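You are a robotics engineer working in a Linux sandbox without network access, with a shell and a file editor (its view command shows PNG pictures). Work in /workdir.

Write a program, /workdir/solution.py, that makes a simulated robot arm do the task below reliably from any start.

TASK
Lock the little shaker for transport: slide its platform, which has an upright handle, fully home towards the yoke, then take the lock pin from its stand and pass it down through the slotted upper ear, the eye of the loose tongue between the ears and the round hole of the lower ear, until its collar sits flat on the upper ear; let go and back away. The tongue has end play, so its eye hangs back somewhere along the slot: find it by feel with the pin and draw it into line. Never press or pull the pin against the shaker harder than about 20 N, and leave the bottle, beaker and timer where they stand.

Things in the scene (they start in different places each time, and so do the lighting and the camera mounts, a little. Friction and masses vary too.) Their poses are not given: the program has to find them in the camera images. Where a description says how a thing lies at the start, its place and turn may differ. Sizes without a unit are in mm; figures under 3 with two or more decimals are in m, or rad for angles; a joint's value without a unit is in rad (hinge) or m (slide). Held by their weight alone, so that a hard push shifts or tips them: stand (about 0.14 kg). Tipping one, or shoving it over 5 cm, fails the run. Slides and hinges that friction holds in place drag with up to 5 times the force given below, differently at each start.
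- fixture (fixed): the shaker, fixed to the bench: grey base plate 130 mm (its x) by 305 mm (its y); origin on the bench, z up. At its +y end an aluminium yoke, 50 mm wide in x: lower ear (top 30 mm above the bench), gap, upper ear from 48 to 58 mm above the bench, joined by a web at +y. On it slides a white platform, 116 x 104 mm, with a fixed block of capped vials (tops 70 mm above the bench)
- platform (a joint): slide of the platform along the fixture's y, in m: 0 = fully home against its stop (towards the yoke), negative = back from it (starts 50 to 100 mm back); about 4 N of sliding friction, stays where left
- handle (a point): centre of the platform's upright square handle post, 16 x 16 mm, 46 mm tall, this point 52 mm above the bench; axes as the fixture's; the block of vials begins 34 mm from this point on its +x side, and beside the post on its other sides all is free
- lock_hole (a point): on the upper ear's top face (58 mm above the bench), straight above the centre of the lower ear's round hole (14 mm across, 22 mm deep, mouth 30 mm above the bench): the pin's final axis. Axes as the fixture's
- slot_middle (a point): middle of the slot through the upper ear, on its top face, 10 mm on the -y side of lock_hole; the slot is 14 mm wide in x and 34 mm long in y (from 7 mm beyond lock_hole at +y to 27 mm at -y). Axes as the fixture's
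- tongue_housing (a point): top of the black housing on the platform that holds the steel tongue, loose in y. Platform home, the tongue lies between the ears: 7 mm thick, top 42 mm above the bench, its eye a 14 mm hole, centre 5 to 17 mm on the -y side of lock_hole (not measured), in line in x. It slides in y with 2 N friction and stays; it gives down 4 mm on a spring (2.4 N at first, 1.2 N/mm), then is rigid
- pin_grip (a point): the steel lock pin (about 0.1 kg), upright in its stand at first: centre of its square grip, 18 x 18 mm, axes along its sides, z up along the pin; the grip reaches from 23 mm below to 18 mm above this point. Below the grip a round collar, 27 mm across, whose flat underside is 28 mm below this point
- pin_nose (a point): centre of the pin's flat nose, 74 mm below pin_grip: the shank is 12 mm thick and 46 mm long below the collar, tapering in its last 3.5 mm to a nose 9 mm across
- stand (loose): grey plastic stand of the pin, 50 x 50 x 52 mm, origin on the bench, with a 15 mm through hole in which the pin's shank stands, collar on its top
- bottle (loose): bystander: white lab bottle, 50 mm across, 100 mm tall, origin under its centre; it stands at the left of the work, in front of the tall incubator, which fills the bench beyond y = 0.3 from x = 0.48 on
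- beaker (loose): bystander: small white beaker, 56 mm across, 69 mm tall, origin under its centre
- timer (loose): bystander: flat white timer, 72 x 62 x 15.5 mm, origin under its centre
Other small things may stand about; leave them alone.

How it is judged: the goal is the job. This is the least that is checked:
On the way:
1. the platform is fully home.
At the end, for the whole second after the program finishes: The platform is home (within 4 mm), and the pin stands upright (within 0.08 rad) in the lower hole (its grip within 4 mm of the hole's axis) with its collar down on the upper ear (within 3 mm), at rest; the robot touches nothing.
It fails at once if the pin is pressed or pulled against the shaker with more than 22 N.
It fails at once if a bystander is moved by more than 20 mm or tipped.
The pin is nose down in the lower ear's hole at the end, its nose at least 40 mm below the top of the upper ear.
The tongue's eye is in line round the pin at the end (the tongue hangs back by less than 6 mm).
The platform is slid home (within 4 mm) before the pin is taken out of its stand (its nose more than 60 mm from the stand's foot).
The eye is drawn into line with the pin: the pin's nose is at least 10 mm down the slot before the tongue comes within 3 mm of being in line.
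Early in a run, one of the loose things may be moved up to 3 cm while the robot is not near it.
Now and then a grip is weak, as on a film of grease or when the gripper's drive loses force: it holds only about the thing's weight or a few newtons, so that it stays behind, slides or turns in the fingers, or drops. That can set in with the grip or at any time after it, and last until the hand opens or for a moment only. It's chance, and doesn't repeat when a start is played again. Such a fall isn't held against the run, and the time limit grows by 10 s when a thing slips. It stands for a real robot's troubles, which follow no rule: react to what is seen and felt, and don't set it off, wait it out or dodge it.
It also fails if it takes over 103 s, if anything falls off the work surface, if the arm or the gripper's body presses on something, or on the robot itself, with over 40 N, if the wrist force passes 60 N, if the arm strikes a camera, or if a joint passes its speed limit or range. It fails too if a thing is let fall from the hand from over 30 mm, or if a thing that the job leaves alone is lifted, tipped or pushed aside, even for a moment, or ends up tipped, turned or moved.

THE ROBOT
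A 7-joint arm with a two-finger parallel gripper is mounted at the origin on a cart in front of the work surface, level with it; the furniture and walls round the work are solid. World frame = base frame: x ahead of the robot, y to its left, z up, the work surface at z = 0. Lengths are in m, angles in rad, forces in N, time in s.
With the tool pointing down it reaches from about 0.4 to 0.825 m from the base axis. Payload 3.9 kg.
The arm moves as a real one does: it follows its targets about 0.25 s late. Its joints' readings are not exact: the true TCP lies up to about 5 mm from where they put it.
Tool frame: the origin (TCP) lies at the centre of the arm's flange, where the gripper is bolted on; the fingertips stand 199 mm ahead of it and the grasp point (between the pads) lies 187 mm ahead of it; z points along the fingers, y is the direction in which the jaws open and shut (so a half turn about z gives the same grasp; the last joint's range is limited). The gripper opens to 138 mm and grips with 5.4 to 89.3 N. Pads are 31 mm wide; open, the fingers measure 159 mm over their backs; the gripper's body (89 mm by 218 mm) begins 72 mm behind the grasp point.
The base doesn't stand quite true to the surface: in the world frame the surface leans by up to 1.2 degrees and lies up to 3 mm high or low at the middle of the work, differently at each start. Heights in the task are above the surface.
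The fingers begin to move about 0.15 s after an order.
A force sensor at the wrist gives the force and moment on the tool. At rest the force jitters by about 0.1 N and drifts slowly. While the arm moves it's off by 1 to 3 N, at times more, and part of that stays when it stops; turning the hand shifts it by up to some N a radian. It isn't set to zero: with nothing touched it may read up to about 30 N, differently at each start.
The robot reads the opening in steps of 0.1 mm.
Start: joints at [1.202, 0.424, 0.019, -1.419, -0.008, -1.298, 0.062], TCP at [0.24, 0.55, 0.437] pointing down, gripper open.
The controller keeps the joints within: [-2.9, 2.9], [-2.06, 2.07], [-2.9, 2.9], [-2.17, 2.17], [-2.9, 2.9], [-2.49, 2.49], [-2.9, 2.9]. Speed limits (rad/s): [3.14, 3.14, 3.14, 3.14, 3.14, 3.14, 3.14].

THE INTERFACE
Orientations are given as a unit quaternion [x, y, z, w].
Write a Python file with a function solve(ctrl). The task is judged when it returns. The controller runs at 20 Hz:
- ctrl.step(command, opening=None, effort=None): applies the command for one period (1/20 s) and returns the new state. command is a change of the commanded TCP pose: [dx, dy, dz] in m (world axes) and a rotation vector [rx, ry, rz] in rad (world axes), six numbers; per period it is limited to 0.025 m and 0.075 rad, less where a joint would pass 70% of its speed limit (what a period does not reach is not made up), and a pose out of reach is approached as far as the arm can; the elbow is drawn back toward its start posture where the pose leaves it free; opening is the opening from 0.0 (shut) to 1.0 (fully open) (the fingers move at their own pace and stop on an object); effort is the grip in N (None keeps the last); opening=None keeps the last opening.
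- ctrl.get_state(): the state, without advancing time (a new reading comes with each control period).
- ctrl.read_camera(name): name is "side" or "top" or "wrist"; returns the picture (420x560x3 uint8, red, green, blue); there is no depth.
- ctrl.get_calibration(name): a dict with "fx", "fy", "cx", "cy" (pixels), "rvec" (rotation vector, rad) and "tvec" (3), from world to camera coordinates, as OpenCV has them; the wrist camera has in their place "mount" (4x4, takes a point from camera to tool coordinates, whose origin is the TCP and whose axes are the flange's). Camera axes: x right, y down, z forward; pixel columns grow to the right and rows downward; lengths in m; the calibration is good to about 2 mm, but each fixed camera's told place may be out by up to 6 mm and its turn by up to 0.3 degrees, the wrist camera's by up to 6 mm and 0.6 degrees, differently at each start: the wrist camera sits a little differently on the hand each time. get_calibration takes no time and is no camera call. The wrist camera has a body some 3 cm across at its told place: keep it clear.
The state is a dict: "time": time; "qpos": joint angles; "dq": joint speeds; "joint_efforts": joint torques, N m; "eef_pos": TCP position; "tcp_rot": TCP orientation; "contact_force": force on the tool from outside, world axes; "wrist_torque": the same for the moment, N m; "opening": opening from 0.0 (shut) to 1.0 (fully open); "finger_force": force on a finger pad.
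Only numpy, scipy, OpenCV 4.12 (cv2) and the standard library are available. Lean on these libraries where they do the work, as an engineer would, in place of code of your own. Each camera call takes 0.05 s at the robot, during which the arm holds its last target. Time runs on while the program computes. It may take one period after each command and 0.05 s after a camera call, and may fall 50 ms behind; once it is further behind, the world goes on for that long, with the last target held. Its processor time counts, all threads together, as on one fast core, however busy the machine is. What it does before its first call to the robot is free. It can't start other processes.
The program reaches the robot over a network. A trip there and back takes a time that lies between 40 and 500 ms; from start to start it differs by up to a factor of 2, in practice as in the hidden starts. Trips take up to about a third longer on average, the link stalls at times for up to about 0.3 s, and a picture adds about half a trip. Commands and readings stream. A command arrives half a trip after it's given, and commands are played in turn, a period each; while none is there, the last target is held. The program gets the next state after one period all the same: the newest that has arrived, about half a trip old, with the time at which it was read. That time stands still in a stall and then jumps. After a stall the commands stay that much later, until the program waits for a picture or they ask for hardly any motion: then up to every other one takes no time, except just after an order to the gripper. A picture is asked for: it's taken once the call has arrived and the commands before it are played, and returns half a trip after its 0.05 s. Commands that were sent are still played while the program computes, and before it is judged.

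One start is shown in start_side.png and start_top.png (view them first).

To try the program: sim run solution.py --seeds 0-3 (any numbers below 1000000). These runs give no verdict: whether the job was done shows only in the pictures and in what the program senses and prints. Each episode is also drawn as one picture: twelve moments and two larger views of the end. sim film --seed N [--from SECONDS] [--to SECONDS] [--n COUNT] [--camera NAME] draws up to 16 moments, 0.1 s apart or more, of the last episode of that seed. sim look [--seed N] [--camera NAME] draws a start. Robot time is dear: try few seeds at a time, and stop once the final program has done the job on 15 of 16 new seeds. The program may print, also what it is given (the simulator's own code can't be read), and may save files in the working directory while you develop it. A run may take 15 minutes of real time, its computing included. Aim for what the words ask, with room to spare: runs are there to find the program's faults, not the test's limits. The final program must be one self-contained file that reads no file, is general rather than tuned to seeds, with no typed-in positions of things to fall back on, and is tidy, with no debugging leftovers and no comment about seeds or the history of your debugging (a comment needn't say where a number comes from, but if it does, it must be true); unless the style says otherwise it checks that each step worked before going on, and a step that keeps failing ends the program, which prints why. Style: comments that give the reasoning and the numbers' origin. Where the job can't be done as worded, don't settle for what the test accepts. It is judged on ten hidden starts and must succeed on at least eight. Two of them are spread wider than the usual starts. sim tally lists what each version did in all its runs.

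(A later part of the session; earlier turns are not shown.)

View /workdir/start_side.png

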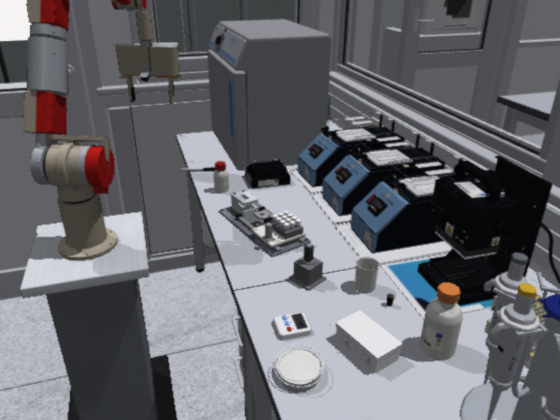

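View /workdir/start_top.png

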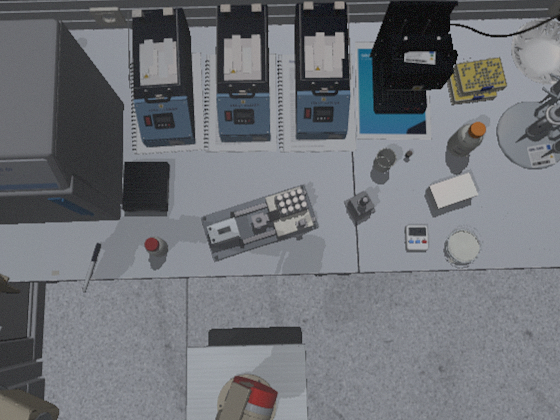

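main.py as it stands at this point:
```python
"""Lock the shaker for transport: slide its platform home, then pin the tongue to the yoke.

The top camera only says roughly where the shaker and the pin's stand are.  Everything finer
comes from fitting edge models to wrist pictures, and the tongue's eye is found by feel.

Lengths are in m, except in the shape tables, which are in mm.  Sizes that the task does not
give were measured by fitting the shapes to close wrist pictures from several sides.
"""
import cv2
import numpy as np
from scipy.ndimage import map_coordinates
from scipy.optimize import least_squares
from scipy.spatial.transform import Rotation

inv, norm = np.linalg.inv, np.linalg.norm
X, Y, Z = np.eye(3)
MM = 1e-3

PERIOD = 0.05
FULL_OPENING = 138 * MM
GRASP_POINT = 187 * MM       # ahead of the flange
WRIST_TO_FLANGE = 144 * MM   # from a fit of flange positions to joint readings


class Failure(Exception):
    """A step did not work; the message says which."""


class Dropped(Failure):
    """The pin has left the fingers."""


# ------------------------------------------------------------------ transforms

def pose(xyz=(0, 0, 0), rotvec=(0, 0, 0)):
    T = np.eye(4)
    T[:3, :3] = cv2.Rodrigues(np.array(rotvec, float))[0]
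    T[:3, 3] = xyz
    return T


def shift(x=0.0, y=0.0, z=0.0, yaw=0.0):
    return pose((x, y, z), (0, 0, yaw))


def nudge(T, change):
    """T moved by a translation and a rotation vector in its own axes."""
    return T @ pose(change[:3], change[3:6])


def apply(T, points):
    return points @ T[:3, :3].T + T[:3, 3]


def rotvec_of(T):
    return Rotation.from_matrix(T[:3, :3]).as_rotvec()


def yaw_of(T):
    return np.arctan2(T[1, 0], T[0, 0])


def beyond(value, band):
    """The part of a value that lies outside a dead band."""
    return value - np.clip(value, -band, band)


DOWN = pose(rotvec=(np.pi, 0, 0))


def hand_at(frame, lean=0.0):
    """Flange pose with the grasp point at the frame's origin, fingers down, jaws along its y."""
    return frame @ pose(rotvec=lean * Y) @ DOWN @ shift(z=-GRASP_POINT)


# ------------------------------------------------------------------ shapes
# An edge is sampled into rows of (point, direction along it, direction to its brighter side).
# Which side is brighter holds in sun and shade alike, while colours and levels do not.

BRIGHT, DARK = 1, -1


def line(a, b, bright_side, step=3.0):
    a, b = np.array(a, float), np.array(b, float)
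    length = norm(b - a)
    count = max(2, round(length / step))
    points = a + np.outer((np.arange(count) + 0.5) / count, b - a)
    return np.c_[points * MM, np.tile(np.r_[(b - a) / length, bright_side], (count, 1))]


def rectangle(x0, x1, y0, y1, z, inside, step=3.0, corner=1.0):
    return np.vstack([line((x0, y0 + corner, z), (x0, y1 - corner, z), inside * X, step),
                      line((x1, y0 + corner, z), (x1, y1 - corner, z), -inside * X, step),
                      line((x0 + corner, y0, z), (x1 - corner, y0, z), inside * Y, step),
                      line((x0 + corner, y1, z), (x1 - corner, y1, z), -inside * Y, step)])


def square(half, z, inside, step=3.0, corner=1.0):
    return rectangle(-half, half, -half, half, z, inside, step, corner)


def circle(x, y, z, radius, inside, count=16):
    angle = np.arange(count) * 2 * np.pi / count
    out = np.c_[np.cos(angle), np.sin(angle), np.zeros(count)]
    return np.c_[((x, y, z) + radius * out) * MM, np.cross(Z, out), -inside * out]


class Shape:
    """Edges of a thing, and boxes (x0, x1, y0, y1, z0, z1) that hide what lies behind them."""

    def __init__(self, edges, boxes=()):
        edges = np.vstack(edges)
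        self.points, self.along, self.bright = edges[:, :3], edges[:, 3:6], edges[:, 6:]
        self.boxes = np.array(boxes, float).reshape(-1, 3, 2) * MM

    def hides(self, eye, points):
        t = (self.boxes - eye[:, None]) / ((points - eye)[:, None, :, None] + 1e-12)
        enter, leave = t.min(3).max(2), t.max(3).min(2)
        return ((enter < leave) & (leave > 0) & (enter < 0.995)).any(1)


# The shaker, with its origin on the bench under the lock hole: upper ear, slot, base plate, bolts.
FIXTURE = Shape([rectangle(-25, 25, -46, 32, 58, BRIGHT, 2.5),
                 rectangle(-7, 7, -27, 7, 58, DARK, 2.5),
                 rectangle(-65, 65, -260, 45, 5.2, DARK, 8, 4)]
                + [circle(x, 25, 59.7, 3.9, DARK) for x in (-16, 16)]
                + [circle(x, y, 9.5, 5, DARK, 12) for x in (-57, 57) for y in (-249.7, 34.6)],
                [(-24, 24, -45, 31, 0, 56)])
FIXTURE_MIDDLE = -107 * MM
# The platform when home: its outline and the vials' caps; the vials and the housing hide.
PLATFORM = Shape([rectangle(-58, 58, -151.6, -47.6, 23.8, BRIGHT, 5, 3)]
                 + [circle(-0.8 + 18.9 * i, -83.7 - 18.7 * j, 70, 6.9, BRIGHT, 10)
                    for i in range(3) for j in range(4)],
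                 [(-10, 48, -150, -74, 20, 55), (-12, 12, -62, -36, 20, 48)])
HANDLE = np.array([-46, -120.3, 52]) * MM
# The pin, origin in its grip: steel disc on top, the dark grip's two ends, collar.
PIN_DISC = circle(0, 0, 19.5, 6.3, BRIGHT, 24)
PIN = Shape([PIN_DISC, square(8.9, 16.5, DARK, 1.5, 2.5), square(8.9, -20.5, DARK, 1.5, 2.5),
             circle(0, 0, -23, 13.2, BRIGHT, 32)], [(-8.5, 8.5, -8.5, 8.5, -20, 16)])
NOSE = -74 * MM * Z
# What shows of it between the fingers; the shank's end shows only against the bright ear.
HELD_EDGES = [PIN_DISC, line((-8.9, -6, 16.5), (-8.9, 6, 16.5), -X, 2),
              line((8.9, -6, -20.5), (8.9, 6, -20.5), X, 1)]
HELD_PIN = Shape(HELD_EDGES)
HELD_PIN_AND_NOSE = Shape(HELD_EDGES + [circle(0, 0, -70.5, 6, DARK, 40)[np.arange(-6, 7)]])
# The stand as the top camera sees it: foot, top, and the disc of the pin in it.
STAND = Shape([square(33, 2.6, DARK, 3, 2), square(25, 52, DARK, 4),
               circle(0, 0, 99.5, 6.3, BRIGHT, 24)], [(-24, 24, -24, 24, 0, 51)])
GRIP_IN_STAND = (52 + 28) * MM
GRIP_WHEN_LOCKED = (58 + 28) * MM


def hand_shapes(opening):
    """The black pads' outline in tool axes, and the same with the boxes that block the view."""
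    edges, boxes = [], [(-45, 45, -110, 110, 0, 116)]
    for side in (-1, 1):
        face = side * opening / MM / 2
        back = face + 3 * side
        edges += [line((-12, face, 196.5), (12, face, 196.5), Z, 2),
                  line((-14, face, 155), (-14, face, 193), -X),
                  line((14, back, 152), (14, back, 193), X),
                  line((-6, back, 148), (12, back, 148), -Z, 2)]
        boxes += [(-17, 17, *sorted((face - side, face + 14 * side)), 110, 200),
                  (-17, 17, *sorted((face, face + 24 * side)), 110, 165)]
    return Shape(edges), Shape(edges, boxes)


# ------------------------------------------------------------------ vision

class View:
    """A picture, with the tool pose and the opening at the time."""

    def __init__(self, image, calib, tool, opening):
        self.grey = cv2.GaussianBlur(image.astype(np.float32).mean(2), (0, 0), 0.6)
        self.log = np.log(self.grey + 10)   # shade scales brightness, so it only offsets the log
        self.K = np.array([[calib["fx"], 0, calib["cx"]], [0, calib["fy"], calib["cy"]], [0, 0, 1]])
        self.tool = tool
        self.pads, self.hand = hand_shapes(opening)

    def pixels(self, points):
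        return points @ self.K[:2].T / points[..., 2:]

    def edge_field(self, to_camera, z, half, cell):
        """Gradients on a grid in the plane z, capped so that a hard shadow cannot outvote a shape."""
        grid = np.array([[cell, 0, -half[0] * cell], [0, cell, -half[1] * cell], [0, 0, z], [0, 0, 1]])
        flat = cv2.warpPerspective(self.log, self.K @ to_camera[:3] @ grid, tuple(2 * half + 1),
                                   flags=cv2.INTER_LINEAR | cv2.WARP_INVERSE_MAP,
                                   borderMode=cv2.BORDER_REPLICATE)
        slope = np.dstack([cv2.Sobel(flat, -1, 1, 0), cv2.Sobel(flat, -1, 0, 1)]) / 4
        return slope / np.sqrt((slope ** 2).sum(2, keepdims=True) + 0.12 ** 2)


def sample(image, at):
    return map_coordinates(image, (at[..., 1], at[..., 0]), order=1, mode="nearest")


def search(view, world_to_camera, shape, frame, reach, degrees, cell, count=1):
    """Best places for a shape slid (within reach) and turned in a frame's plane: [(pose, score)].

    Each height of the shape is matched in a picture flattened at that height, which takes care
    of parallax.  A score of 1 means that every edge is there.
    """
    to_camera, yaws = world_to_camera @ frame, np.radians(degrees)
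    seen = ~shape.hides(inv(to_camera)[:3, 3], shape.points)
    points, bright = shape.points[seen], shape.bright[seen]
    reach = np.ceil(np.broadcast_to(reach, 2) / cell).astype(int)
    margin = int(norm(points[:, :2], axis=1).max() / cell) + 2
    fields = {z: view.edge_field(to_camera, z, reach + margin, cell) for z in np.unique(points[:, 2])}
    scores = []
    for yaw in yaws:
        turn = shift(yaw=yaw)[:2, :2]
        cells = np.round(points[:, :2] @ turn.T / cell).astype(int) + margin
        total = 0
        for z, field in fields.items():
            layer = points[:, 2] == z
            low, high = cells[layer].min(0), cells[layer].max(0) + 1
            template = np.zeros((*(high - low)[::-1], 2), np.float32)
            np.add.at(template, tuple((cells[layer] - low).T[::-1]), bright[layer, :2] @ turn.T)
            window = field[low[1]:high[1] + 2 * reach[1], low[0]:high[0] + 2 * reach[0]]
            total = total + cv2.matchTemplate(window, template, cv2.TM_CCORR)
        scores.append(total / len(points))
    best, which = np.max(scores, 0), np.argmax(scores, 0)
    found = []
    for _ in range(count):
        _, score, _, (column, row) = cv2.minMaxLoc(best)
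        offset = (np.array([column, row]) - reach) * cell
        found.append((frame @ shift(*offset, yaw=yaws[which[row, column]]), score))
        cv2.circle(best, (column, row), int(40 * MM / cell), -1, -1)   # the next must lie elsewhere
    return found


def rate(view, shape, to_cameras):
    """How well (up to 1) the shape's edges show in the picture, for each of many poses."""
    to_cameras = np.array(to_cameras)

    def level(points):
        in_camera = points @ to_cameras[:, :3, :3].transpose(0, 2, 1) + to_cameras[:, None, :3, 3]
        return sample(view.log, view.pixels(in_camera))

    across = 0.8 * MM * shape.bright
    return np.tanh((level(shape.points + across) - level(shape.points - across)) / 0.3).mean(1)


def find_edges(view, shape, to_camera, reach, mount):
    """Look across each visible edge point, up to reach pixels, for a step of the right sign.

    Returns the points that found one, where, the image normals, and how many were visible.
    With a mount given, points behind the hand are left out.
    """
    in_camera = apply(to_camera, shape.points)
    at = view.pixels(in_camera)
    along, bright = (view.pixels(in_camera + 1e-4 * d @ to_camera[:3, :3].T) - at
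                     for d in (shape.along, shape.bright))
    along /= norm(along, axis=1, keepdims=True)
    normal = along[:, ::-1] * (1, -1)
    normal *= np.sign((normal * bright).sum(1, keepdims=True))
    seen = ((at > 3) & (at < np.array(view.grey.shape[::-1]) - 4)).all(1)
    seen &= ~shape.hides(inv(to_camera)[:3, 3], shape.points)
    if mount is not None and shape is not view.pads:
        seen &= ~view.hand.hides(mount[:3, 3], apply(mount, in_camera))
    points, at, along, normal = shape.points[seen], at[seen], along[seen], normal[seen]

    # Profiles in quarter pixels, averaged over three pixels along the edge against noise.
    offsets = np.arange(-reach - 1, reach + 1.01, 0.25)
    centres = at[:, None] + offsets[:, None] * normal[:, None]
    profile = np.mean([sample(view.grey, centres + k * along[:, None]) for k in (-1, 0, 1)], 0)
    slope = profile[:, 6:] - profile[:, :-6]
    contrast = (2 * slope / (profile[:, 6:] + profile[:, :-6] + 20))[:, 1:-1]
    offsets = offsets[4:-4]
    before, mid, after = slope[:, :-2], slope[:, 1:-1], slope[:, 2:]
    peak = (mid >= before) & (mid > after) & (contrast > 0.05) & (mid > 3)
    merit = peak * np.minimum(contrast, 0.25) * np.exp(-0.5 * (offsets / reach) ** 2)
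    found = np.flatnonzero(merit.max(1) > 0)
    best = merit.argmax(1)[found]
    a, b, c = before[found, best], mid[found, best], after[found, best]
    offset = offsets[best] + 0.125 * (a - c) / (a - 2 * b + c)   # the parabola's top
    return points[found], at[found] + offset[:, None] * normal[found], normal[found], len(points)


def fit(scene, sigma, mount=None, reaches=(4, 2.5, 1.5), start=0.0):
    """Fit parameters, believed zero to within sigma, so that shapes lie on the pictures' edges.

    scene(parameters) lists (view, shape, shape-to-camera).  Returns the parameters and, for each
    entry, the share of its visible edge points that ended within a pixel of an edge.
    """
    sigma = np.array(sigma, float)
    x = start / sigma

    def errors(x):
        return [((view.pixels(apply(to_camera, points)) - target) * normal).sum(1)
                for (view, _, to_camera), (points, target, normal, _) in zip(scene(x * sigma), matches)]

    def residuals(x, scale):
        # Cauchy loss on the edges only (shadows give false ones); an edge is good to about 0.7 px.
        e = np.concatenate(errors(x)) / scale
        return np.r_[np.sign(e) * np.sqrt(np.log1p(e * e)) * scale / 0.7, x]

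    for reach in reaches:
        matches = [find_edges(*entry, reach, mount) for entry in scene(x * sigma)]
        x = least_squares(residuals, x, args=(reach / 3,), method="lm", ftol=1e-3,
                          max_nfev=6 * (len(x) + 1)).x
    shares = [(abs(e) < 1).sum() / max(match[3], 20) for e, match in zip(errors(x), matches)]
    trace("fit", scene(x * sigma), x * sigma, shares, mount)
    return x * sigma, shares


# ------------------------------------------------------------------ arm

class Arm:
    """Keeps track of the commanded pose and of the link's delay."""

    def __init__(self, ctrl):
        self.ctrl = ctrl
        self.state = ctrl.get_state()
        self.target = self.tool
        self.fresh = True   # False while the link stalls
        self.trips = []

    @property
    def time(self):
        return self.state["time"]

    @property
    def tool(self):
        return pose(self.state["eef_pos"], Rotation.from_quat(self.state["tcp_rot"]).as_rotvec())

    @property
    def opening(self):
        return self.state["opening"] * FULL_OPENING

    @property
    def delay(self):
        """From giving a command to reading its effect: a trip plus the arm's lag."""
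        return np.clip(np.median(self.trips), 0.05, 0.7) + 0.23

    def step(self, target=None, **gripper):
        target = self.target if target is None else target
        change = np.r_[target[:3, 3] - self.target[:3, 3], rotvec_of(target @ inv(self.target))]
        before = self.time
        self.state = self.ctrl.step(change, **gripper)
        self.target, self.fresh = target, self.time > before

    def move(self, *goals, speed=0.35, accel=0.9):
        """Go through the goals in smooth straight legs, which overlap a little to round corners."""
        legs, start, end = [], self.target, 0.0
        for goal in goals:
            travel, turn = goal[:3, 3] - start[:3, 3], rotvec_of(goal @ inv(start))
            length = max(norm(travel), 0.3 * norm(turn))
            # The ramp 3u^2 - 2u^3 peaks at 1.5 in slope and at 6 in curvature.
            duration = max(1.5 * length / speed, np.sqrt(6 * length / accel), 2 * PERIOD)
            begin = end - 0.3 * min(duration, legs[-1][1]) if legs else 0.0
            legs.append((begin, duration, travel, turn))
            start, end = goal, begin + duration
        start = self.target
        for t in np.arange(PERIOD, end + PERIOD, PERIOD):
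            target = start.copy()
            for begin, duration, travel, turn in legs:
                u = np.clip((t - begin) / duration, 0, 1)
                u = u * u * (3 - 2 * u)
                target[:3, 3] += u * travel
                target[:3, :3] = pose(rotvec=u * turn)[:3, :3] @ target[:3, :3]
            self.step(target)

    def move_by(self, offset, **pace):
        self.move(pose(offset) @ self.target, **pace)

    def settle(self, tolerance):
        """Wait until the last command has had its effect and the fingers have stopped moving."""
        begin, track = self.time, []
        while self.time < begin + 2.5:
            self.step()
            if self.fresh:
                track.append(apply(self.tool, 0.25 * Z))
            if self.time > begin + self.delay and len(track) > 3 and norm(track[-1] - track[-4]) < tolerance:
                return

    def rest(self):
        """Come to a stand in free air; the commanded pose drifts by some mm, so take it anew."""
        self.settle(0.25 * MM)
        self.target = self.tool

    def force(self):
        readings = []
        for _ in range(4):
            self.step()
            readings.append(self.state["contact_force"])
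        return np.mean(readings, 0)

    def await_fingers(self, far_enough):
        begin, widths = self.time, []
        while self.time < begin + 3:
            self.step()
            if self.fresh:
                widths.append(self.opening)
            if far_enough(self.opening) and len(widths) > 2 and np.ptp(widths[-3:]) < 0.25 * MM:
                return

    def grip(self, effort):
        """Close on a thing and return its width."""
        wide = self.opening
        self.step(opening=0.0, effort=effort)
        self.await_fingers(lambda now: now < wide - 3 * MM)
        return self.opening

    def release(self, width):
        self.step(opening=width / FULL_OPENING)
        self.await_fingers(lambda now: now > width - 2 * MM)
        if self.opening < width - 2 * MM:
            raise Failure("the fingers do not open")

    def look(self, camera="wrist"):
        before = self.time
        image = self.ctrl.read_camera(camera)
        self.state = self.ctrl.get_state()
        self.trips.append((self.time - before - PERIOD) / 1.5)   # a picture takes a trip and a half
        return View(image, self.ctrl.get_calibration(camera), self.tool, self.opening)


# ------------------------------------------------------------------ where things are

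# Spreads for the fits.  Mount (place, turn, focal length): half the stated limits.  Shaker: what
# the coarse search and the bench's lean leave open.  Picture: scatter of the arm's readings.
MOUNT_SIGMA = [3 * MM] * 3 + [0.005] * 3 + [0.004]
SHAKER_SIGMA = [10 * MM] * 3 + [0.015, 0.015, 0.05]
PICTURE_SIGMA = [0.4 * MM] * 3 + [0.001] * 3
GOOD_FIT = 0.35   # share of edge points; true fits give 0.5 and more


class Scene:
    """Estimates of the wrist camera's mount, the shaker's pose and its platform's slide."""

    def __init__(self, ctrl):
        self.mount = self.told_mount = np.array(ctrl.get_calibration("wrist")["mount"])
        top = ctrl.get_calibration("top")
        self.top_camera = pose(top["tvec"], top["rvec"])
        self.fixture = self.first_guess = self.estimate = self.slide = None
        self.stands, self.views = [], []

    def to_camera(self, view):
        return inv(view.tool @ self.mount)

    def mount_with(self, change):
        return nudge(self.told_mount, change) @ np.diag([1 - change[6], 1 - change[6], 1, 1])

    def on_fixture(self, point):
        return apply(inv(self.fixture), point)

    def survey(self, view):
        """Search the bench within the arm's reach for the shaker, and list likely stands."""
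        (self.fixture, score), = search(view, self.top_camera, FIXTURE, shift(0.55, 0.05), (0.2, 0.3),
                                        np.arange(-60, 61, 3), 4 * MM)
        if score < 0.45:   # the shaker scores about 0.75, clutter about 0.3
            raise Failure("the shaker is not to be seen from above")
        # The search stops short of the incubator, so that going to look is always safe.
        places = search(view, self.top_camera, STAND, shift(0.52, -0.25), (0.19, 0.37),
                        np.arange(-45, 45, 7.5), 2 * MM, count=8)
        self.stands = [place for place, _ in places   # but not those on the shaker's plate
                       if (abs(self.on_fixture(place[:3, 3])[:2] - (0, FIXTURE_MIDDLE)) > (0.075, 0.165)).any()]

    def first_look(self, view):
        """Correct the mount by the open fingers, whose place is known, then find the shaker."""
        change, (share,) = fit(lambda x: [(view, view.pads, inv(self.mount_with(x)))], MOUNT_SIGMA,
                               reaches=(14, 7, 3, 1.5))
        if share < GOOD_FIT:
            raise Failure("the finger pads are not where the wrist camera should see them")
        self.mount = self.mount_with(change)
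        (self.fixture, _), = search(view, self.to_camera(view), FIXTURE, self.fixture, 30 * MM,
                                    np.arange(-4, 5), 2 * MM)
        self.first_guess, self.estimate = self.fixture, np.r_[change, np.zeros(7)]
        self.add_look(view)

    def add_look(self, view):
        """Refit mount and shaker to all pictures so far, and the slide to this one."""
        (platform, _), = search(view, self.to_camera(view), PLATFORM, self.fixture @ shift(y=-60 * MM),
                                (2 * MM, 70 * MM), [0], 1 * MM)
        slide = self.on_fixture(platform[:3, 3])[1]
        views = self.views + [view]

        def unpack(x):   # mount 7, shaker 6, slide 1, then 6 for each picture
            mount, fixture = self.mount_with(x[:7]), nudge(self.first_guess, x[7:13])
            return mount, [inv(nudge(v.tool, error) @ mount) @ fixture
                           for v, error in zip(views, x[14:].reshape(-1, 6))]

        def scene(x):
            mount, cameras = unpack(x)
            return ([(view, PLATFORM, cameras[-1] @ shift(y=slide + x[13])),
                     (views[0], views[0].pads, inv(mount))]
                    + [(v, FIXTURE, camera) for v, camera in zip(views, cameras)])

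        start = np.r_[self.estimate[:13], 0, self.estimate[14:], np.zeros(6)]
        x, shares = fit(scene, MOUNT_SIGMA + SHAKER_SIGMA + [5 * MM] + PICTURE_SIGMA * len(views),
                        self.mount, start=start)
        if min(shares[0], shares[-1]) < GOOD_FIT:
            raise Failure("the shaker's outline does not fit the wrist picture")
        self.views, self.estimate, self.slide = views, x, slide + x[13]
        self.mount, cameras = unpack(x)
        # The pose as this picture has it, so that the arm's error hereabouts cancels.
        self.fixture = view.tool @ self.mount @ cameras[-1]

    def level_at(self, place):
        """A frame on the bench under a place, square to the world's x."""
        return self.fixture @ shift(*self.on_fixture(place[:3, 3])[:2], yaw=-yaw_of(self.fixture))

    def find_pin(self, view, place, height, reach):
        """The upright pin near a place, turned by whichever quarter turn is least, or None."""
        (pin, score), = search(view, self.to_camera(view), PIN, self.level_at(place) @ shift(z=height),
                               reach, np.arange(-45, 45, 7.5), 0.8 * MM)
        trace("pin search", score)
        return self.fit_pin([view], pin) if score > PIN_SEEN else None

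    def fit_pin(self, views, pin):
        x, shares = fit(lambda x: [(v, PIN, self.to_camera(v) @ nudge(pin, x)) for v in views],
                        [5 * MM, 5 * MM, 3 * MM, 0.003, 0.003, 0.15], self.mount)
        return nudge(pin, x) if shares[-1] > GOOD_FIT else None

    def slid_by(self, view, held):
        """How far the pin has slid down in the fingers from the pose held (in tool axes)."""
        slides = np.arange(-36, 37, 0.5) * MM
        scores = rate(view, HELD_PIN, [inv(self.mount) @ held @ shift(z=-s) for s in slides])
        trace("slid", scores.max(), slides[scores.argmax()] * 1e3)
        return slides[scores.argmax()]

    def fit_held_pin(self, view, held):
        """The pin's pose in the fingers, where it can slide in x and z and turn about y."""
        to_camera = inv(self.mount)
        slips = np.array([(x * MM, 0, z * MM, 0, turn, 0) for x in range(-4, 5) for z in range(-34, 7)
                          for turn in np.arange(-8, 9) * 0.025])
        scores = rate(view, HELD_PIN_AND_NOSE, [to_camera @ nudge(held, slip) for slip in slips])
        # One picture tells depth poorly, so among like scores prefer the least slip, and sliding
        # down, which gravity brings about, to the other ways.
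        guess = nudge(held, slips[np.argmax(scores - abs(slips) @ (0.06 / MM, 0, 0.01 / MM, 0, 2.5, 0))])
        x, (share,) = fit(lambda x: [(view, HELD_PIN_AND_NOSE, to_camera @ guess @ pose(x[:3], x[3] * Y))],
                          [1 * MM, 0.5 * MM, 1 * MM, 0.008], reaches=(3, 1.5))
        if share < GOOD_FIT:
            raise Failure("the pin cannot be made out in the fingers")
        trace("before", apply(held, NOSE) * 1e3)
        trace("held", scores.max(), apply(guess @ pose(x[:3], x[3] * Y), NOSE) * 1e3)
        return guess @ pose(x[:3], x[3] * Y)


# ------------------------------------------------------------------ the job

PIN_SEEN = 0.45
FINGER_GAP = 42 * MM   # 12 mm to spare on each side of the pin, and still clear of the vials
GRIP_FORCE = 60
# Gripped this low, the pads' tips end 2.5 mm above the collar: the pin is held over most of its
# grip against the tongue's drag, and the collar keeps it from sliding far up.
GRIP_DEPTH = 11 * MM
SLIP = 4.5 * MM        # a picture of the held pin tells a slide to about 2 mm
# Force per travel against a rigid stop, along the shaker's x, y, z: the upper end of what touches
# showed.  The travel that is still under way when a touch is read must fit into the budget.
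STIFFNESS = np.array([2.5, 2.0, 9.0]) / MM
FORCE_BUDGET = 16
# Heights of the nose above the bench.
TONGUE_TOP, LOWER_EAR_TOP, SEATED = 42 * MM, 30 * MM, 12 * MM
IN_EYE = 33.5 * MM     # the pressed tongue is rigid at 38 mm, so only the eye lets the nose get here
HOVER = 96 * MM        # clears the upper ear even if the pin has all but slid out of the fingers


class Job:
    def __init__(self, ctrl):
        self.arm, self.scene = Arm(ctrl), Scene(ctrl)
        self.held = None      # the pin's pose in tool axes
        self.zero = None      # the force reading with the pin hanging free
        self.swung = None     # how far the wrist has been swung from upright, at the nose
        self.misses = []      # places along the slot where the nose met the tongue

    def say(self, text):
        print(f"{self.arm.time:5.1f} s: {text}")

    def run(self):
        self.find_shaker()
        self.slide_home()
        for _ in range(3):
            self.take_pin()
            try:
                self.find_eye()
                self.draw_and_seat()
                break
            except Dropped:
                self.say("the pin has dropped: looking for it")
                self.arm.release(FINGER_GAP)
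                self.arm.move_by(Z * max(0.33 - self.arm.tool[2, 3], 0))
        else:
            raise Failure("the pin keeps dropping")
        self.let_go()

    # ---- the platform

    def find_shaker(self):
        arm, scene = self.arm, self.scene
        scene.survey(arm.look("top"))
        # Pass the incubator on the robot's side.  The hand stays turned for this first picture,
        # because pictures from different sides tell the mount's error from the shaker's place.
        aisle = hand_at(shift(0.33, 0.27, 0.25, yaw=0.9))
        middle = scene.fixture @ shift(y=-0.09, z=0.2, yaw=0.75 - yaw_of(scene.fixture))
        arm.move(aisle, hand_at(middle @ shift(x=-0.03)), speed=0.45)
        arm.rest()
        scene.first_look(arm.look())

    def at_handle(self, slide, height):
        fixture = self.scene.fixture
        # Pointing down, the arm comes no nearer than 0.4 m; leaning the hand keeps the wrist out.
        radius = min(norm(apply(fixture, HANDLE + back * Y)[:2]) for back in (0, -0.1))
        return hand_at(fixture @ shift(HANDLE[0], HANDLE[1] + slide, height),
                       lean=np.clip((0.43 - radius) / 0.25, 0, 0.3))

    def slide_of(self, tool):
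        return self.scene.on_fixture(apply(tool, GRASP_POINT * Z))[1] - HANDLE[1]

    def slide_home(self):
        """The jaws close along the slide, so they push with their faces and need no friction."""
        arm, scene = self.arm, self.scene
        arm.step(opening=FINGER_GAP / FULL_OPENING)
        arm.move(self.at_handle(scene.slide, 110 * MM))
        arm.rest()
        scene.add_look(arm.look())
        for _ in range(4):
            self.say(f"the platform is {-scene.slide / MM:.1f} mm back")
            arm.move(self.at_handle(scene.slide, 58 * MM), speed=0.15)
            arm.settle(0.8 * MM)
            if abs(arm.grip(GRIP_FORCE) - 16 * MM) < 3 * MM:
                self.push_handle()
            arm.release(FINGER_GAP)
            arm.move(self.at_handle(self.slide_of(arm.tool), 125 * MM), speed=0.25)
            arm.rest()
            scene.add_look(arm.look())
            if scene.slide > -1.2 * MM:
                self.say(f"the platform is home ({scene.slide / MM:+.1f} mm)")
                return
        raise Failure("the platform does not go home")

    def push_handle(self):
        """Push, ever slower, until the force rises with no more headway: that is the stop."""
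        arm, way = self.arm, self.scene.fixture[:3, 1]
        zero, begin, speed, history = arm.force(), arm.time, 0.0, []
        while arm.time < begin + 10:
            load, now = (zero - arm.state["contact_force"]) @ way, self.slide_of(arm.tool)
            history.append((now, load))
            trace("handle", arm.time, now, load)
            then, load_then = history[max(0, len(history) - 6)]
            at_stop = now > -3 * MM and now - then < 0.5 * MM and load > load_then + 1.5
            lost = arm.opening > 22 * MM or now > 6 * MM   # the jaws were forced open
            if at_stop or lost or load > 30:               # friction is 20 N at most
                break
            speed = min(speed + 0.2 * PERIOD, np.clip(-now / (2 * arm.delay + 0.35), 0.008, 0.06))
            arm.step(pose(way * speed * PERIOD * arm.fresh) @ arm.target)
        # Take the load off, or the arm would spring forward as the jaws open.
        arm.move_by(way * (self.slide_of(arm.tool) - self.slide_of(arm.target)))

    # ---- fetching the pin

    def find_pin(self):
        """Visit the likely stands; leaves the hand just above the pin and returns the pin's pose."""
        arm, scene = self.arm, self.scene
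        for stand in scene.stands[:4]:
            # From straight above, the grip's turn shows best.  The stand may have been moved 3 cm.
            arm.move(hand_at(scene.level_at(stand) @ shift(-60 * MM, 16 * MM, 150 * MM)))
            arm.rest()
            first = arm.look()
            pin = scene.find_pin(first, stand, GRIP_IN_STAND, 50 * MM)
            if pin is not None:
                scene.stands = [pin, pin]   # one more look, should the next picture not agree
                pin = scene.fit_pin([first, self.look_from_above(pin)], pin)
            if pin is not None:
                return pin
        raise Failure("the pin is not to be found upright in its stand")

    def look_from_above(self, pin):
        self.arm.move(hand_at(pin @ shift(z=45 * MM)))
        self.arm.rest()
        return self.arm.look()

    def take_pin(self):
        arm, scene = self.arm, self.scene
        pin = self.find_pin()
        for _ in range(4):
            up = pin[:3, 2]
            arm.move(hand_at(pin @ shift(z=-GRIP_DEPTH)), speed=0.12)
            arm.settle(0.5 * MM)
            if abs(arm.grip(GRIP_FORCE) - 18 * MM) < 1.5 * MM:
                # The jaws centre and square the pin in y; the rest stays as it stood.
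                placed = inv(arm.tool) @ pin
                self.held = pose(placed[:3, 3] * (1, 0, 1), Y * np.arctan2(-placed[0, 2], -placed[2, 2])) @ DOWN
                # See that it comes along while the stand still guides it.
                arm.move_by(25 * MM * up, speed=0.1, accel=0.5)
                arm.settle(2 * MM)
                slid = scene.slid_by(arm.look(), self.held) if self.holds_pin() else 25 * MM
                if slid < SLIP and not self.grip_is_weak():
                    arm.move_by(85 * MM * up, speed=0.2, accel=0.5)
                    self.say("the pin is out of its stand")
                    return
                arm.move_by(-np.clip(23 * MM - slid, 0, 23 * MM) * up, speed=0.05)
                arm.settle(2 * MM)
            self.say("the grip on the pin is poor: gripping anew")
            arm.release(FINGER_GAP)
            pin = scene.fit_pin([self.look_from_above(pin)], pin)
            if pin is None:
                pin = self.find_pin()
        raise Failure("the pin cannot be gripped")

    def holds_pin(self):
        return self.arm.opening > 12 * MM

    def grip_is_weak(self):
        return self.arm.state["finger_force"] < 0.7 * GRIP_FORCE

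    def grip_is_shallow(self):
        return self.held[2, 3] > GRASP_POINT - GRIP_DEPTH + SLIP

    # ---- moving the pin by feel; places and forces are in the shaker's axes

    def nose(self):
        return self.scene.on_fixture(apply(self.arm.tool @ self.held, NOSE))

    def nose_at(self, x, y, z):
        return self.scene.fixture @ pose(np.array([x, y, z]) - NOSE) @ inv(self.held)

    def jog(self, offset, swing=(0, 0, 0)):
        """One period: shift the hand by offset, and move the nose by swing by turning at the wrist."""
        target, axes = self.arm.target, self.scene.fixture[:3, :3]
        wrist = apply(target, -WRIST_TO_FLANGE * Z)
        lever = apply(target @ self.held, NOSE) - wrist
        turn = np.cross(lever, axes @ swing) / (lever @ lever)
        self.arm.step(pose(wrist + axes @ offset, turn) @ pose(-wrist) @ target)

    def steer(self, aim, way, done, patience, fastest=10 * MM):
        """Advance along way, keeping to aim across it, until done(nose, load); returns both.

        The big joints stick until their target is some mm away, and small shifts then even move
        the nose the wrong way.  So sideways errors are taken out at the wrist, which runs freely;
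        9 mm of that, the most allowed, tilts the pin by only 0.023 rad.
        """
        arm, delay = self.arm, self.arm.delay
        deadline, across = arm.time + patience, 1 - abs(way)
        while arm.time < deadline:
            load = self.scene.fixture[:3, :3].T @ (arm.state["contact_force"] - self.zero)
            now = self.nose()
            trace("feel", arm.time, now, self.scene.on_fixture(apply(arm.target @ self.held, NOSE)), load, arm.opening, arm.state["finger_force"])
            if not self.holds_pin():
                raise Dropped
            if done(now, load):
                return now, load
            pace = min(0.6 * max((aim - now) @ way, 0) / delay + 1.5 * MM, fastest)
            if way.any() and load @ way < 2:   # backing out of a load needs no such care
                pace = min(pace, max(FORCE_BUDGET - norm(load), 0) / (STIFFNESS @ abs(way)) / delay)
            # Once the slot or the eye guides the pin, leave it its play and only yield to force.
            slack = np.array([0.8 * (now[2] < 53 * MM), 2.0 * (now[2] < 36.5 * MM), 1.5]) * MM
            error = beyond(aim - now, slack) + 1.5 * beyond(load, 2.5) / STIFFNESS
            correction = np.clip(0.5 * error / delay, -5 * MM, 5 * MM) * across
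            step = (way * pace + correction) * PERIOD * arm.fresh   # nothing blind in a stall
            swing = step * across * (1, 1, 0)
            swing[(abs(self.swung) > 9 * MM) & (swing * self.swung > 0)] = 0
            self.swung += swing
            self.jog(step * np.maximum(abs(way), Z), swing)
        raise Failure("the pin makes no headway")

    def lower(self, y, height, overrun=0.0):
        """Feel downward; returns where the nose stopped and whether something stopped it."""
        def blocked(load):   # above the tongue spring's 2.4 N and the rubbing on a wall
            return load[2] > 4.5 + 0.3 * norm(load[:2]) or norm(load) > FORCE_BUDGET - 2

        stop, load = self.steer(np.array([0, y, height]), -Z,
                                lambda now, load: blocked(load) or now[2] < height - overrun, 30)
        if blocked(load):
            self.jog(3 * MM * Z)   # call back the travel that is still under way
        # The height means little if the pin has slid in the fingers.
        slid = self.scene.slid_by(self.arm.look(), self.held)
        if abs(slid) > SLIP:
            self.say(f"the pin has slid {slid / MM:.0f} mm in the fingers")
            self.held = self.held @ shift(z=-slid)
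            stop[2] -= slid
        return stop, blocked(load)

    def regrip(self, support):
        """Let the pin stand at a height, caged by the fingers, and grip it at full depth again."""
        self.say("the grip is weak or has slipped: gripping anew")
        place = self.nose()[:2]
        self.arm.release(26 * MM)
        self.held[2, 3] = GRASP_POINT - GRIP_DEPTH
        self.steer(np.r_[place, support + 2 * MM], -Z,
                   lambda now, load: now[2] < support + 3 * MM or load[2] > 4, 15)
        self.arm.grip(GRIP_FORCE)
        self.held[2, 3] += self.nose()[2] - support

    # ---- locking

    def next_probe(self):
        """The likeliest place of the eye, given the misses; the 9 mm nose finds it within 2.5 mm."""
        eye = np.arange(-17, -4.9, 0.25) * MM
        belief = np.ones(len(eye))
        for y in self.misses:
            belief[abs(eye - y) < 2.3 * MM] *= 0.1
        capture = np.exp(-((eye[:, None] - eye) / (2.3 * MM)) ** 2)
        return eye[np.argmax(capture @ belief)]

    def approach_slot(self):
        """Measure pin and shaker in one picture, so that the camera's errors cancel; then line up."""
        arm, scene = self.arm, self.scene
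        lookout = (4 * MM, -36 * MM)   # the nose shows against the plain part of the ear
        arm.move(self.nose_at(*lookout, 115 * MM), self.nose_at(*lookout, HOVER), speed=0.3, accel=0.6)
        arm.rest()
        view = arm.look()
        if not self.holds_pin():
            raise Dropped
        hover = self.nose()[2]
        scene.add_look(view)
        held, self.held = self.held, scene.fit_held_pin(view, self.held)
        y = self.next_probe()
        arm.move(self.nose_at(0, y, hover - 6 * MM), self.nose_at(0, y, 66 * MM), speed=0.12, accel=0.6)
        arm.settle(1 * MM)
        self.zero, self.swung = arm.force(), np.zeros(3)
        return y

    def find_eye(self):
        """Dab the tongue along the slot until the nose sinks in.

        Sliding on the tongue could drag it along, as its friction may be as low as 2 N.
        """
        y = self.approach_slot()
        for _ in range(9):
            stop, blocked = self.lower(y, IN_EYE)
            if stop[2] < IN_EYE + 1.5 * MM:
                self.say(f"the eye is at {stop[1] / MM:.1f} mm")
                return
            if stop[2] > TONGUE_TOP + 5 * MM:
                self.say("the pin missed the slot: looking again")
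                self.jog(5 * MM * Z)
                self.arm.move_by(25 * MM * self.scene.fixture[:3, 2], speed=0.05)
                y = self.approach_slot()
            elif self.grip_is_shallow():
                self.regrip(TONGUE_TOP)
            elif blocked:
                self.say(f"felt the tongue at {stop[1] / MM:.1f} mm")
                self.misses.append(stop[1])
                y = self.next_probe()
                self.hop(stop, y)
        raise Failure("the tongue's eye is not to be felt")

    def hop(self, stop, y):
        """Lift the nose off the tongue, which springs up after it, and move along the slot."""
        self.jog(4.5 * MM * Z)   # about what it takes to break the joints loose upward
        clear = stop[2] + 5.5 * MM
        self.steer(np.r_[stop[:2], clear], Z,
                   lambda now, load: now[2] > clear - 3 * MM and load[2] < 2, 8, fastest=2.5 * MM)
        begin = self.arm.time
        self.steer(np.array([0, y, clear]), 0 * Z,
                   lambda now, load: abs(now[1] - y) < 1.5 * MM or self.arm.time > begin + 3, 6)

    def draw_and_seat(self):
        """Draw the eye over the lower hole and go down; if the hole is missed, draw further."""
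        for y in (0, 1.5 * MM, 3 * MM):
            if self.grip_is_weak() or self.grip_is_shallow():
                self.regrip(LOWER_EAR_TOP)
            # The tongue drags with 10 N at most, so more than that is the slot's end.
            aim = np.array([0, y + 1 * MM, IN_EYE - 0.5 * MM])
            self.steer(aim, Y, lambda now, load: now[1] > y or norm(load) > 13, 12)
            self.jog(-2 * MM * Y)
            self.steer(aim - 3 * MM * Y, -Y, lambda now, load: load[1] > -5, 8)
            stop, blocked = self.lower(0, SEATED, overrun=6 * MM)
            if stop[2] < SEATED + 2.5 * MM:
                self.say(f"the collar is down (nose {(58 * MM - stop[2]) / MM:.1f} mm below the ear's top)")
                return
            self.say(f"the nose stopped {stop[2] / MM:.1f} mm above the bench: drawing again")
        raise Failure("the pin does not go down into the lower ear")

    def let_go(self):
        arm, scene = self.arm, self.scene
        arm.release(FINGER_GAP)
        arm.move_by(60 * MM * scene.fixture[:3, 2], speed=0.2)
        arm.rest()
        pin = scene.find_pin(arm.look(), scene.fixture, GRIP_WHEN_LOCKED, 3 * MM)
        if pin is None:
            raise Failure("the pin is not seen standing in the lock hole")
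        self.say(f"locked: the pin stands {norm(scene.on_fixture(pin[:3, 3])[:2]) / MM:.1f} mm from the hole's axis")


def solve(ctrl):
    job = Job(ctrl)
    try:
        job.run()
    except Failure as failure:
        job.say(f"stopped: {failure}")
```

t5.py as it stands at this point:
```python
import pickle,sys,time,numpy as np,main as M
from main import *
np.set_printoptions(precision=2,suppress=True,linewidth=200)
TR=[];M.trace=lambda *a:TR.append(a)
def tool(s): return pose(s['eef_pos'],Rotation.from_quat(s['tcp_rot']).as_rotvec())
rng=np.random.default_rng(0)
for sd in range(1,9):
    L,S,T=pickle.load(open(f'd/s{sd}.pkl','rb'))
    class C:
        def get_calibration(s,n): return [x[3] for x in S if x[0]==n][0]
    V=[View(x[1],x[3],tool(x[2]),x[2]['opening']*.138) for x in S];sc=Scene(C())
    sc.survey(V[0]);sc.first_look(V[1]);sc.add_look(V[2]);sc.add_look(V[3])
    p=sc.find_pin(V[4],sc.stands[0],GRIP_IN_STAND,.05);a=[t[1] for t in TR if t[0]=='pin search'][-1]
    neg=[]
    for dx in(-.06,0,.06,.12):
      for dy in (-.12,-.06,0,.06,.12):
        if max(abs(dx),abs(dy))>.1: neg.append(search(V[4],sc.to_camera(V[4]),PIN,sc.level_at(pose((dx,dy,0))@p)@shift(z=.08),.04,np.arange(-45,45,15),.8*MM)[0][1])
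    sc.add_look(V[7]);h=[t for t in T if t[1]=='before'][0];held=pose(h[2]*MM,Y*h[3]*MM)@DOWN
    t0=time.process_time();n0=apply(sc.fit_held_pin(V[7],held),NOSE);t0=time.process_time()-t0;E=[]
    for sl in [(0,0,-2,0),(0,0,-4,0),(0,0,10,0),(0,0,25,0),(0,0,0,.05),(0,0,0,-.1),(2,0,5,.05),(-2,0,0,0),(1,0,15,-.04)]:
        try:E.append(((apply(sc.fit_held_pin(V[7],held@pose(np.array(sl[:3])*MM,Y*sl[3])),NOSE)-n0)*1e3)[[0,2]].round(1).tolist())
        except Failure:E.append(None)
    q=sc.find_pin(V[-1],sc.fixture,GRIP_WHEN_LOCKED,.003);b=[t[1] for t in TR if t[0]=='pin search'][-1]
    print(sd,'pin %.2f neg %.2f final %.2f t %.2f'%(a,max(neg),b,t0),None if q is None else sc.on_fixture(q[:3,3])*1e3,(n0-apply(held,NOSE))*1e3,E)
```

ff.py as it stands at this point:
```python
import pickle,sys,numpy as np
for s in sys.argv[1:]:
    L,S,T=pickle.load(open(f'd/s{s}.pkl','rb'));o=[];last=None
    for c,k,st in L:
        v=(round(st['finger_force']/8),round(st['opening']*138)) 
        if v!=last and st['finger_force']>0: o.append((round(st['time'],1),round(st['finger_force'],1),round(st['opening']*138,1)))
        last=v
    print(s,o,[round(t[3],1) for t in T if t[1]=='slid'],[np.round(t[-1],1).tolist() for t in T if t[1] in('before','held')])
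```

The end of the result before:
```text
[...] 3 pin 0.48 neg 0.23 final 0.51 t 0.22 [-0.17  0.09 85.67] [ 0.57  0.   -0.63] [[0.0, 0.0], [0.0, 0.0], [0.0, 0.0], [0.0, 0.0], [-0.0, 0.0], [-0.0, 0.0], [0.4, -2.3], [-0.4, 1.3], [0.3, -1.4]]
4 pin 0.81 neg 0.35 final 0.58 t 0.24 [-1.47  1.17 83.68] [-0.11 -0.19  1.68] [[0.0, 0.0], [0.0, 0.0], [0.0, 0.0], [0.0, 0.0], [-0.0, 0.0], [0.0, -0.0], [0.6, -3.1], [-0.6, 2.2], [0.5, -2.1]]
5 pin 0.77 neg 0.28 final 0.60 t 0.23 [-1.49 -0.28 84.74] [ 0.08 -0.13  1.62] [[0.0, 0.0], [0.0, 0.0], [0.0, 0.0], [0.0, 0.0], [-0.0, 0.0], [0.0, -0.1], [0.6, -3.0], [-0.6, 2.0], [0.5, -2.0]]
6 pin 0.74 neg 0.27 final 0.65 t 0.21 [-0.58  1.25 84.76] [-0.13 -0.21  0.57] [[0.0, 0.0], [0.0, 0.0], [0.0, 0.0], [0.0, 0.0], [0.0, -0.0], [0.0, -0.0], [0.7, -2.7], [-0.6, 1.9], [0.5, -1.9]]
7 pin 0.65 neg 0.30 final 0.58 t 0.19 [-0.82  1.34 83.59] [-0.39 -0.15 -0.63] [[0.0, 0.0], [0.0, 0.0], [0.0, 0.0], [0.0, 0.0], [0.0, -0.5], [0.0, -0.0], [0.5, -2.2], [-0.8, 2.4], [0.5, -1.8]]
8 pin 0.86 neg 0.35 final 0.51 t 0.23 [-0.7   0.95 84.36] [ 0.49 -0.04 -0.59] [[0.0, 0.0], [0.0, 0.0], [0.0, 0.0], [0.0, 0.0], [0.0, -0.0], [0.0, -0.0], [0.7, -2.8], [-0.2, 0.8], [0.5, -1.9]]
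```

```bash
cd /workdir; python3 - <<'E'
s=open('main.py').read()
s=s.replace('''        # One picture tells depth poorly, so among like scores prefer the least slip, and sliding
        # down, which gravity brings about, to the other ways.
        guess = nudge(held, slips[np.argmax(scores - abs(slips) @ (0.06 / MM, 0, 0.01 / MM, 0, 2.5, 0))])
''','''        # One picture tells depth poorly.  So among like scores, put a small offset down to the
        # measurement of x, and a large one to sliding down, which gravity brings about.
        cost = (0.02 * (slips[:, 0] / MM) ** 2 + 0.03 * np.minimum(abs(slips[:, 2]) / MM, 3)
                + 2.5 * abs(slips[:, 4]))
        guess = nudge(held, slips[np.argmax(scores - cost)])
''')
open('main.py','w').write(s)
s=open('t5.py').read()
s=s.replace("neg.append(search(V[4],sc.to_camera(V[4]),PIN,sc.level_at(pose((dx,dy,0))@p)@shift(z=.08),.04,np.arange(-45,45,15),.8*MM)[0][1])","(q,k),=search(V[4],sc.to_camera(V[4]),PIN,sc.level_at(pose((dx,dy,0))@p)@shift(z=.08),.04,np.arange(-45,45,15),.8*MM);neg.append(k);sc.fit_pin([V[4]],q);ns.append(TR[-1][3][0])").replace("neg=[]","neg=[];ns=[];ps=TR[-1][3][0]").replace("print(sd,","print(sd,'share %.2f neg %.2f fin %.2f'%(ps,max(ns),TR[-1][3][0]),")
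open('t5.py','w').write(s)
E
OMP_NUM_THREADS=1 python3 t5.py; python3 -c "
import pickle,cv2
I=[]
for s in (3,1,7):
  L,S,T=pickle.load(open(f'd/s{s}.pkl','rb'));I.append(cv2.hconcat([S[4][1][80:210,215:345,::-1],S[5][1][180:310,200:330,::-1],S[-1][1][180:310,200:330,::-1]]))
cv2.imwrite('z.png',cv2.resize(cv2.convertScaleAbs(cv2.vconcat(I),alpha=1.7),None,fx=3,fy=3,interpolation=cv2.INTER_CUBIC))"
```

View /workdir/z.png

```text
1 share 0.80 neg 0.48 fin 0.57 pin 0.66 neg 0.35 final 0.54 t 0.17 [ 0.21  0.88 85.06] [-0.19 -0.11 -0.36] [[-0.3, 1.1], [-0.3, 1.1], [0.0, 0.0], [0.0, 0.0], [0.0, -0.5], [-0.0, 0.0], [0.9, -3.5], [-0.3, 1.1], [0.2, -0.8]]
2 share 0.87 neg 0.48 fin 0.65 pin 0.69 neg 0.31 final 0.57 t 0.23 [-1.58  0.33 83.77] [-0.26 -0.14 -0.16] [[-0.4, 1.2], [-0.4, 1.2], [-0.4, 1.2], [-0.4, 1.2], [0.0, -0.5], [0.0, -0.0], [1.0, -3.7], [-0.4, 1.2], [0.4, -1.5]]
3 share 0.66 neg 0.25 fin 0.50 pin 0.48 neg 0.23 final 0.51 t 0.15 [-0.17  0.09 85.67] [ 0.57  0.   -0.63] [[-0.4, 1.3], [0.0, 0.0], [0.0, 0.0], [0.0, 0.0], [-0.0, 0.0], [-0.0, 0.0], [0.8, -3.5], [0.0, 0.0], [0.3, -1.4]]
4 share 0.90 neg 0.39 fin 0.62 pin 0.81 neg 0.35 final 0.58 t 0.23 [-1.47  1.17 83.68] [ 0.23 -0.08  0.49] [[-0.3, 1.2], [-0.7, 2.5], [-0.3, 1.2], [-0.3, 1.2], [-0.0, -0.6], [0.0, -0.0], [0.7, -3.3], [-0.7, 2.5], [0.2, -0.9]]
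5 share 0.89 neg 0.40 fin 0.67 pin 0.77 neg 0.28 final 0.60 t 0.21 [-1.49 -0.28 84.74] [ 0.42 -0.01  0.42] [[-0.3, 1.2], [-0.7, 2.4], [-0.3, 1.2], [-0.3, 1.2], [-0.0, 0.0], [0.0, -0.0], [0.7, -3.3], [-0.9, 3.2], [0.2, -0.8]]
6 share 0.82 neg 0.28 fin 0.70 pin 0.74 neg 0.27 final 0.65 t 0.22 [-0.58  1.25 84.76] [-0.13 -0.21  0.57] [[-0.2, 0.7], [-0.2, 0.7], [0.0, 0.0], [0.0, 0.0], [0.3, -1.6], [0.1, -0.4], [0.9, -3.4], [-0.2, 0.7], [0.5, -1.9]]
7 share 0.78 neg 0.42 fin 0.60 pin 0.65 neg 0.30 final 0.58 t 0.20 [-0.82  1.34 83.59] [-0.39 -0.15 -0.63] [[-0.4, 1.4], [-0.4, 1.4], [0.0, 0.0], [0.0, 0.0], [0.0, -0.5], [0.0, -0.0], [0.5, -2.2], [-0.3, 0.8], [0.2, -0.8]]
8 share 0.88 neg 0.43 fin 0.69 pin 0.86 neg 0.35 final 0.51 t 0.22 [-0.7   0.95 84.36] [ 0.49 -0.04 -0.59] [[-0.4, 1.3], [0.3, -1.1], [0.3, -1.1], [0.3, -1.1], [0.0, -0.0], [0.0, -0.0], [0.9, -3.5], [-0.2, 0.8], [0.5, -1.9]]
```

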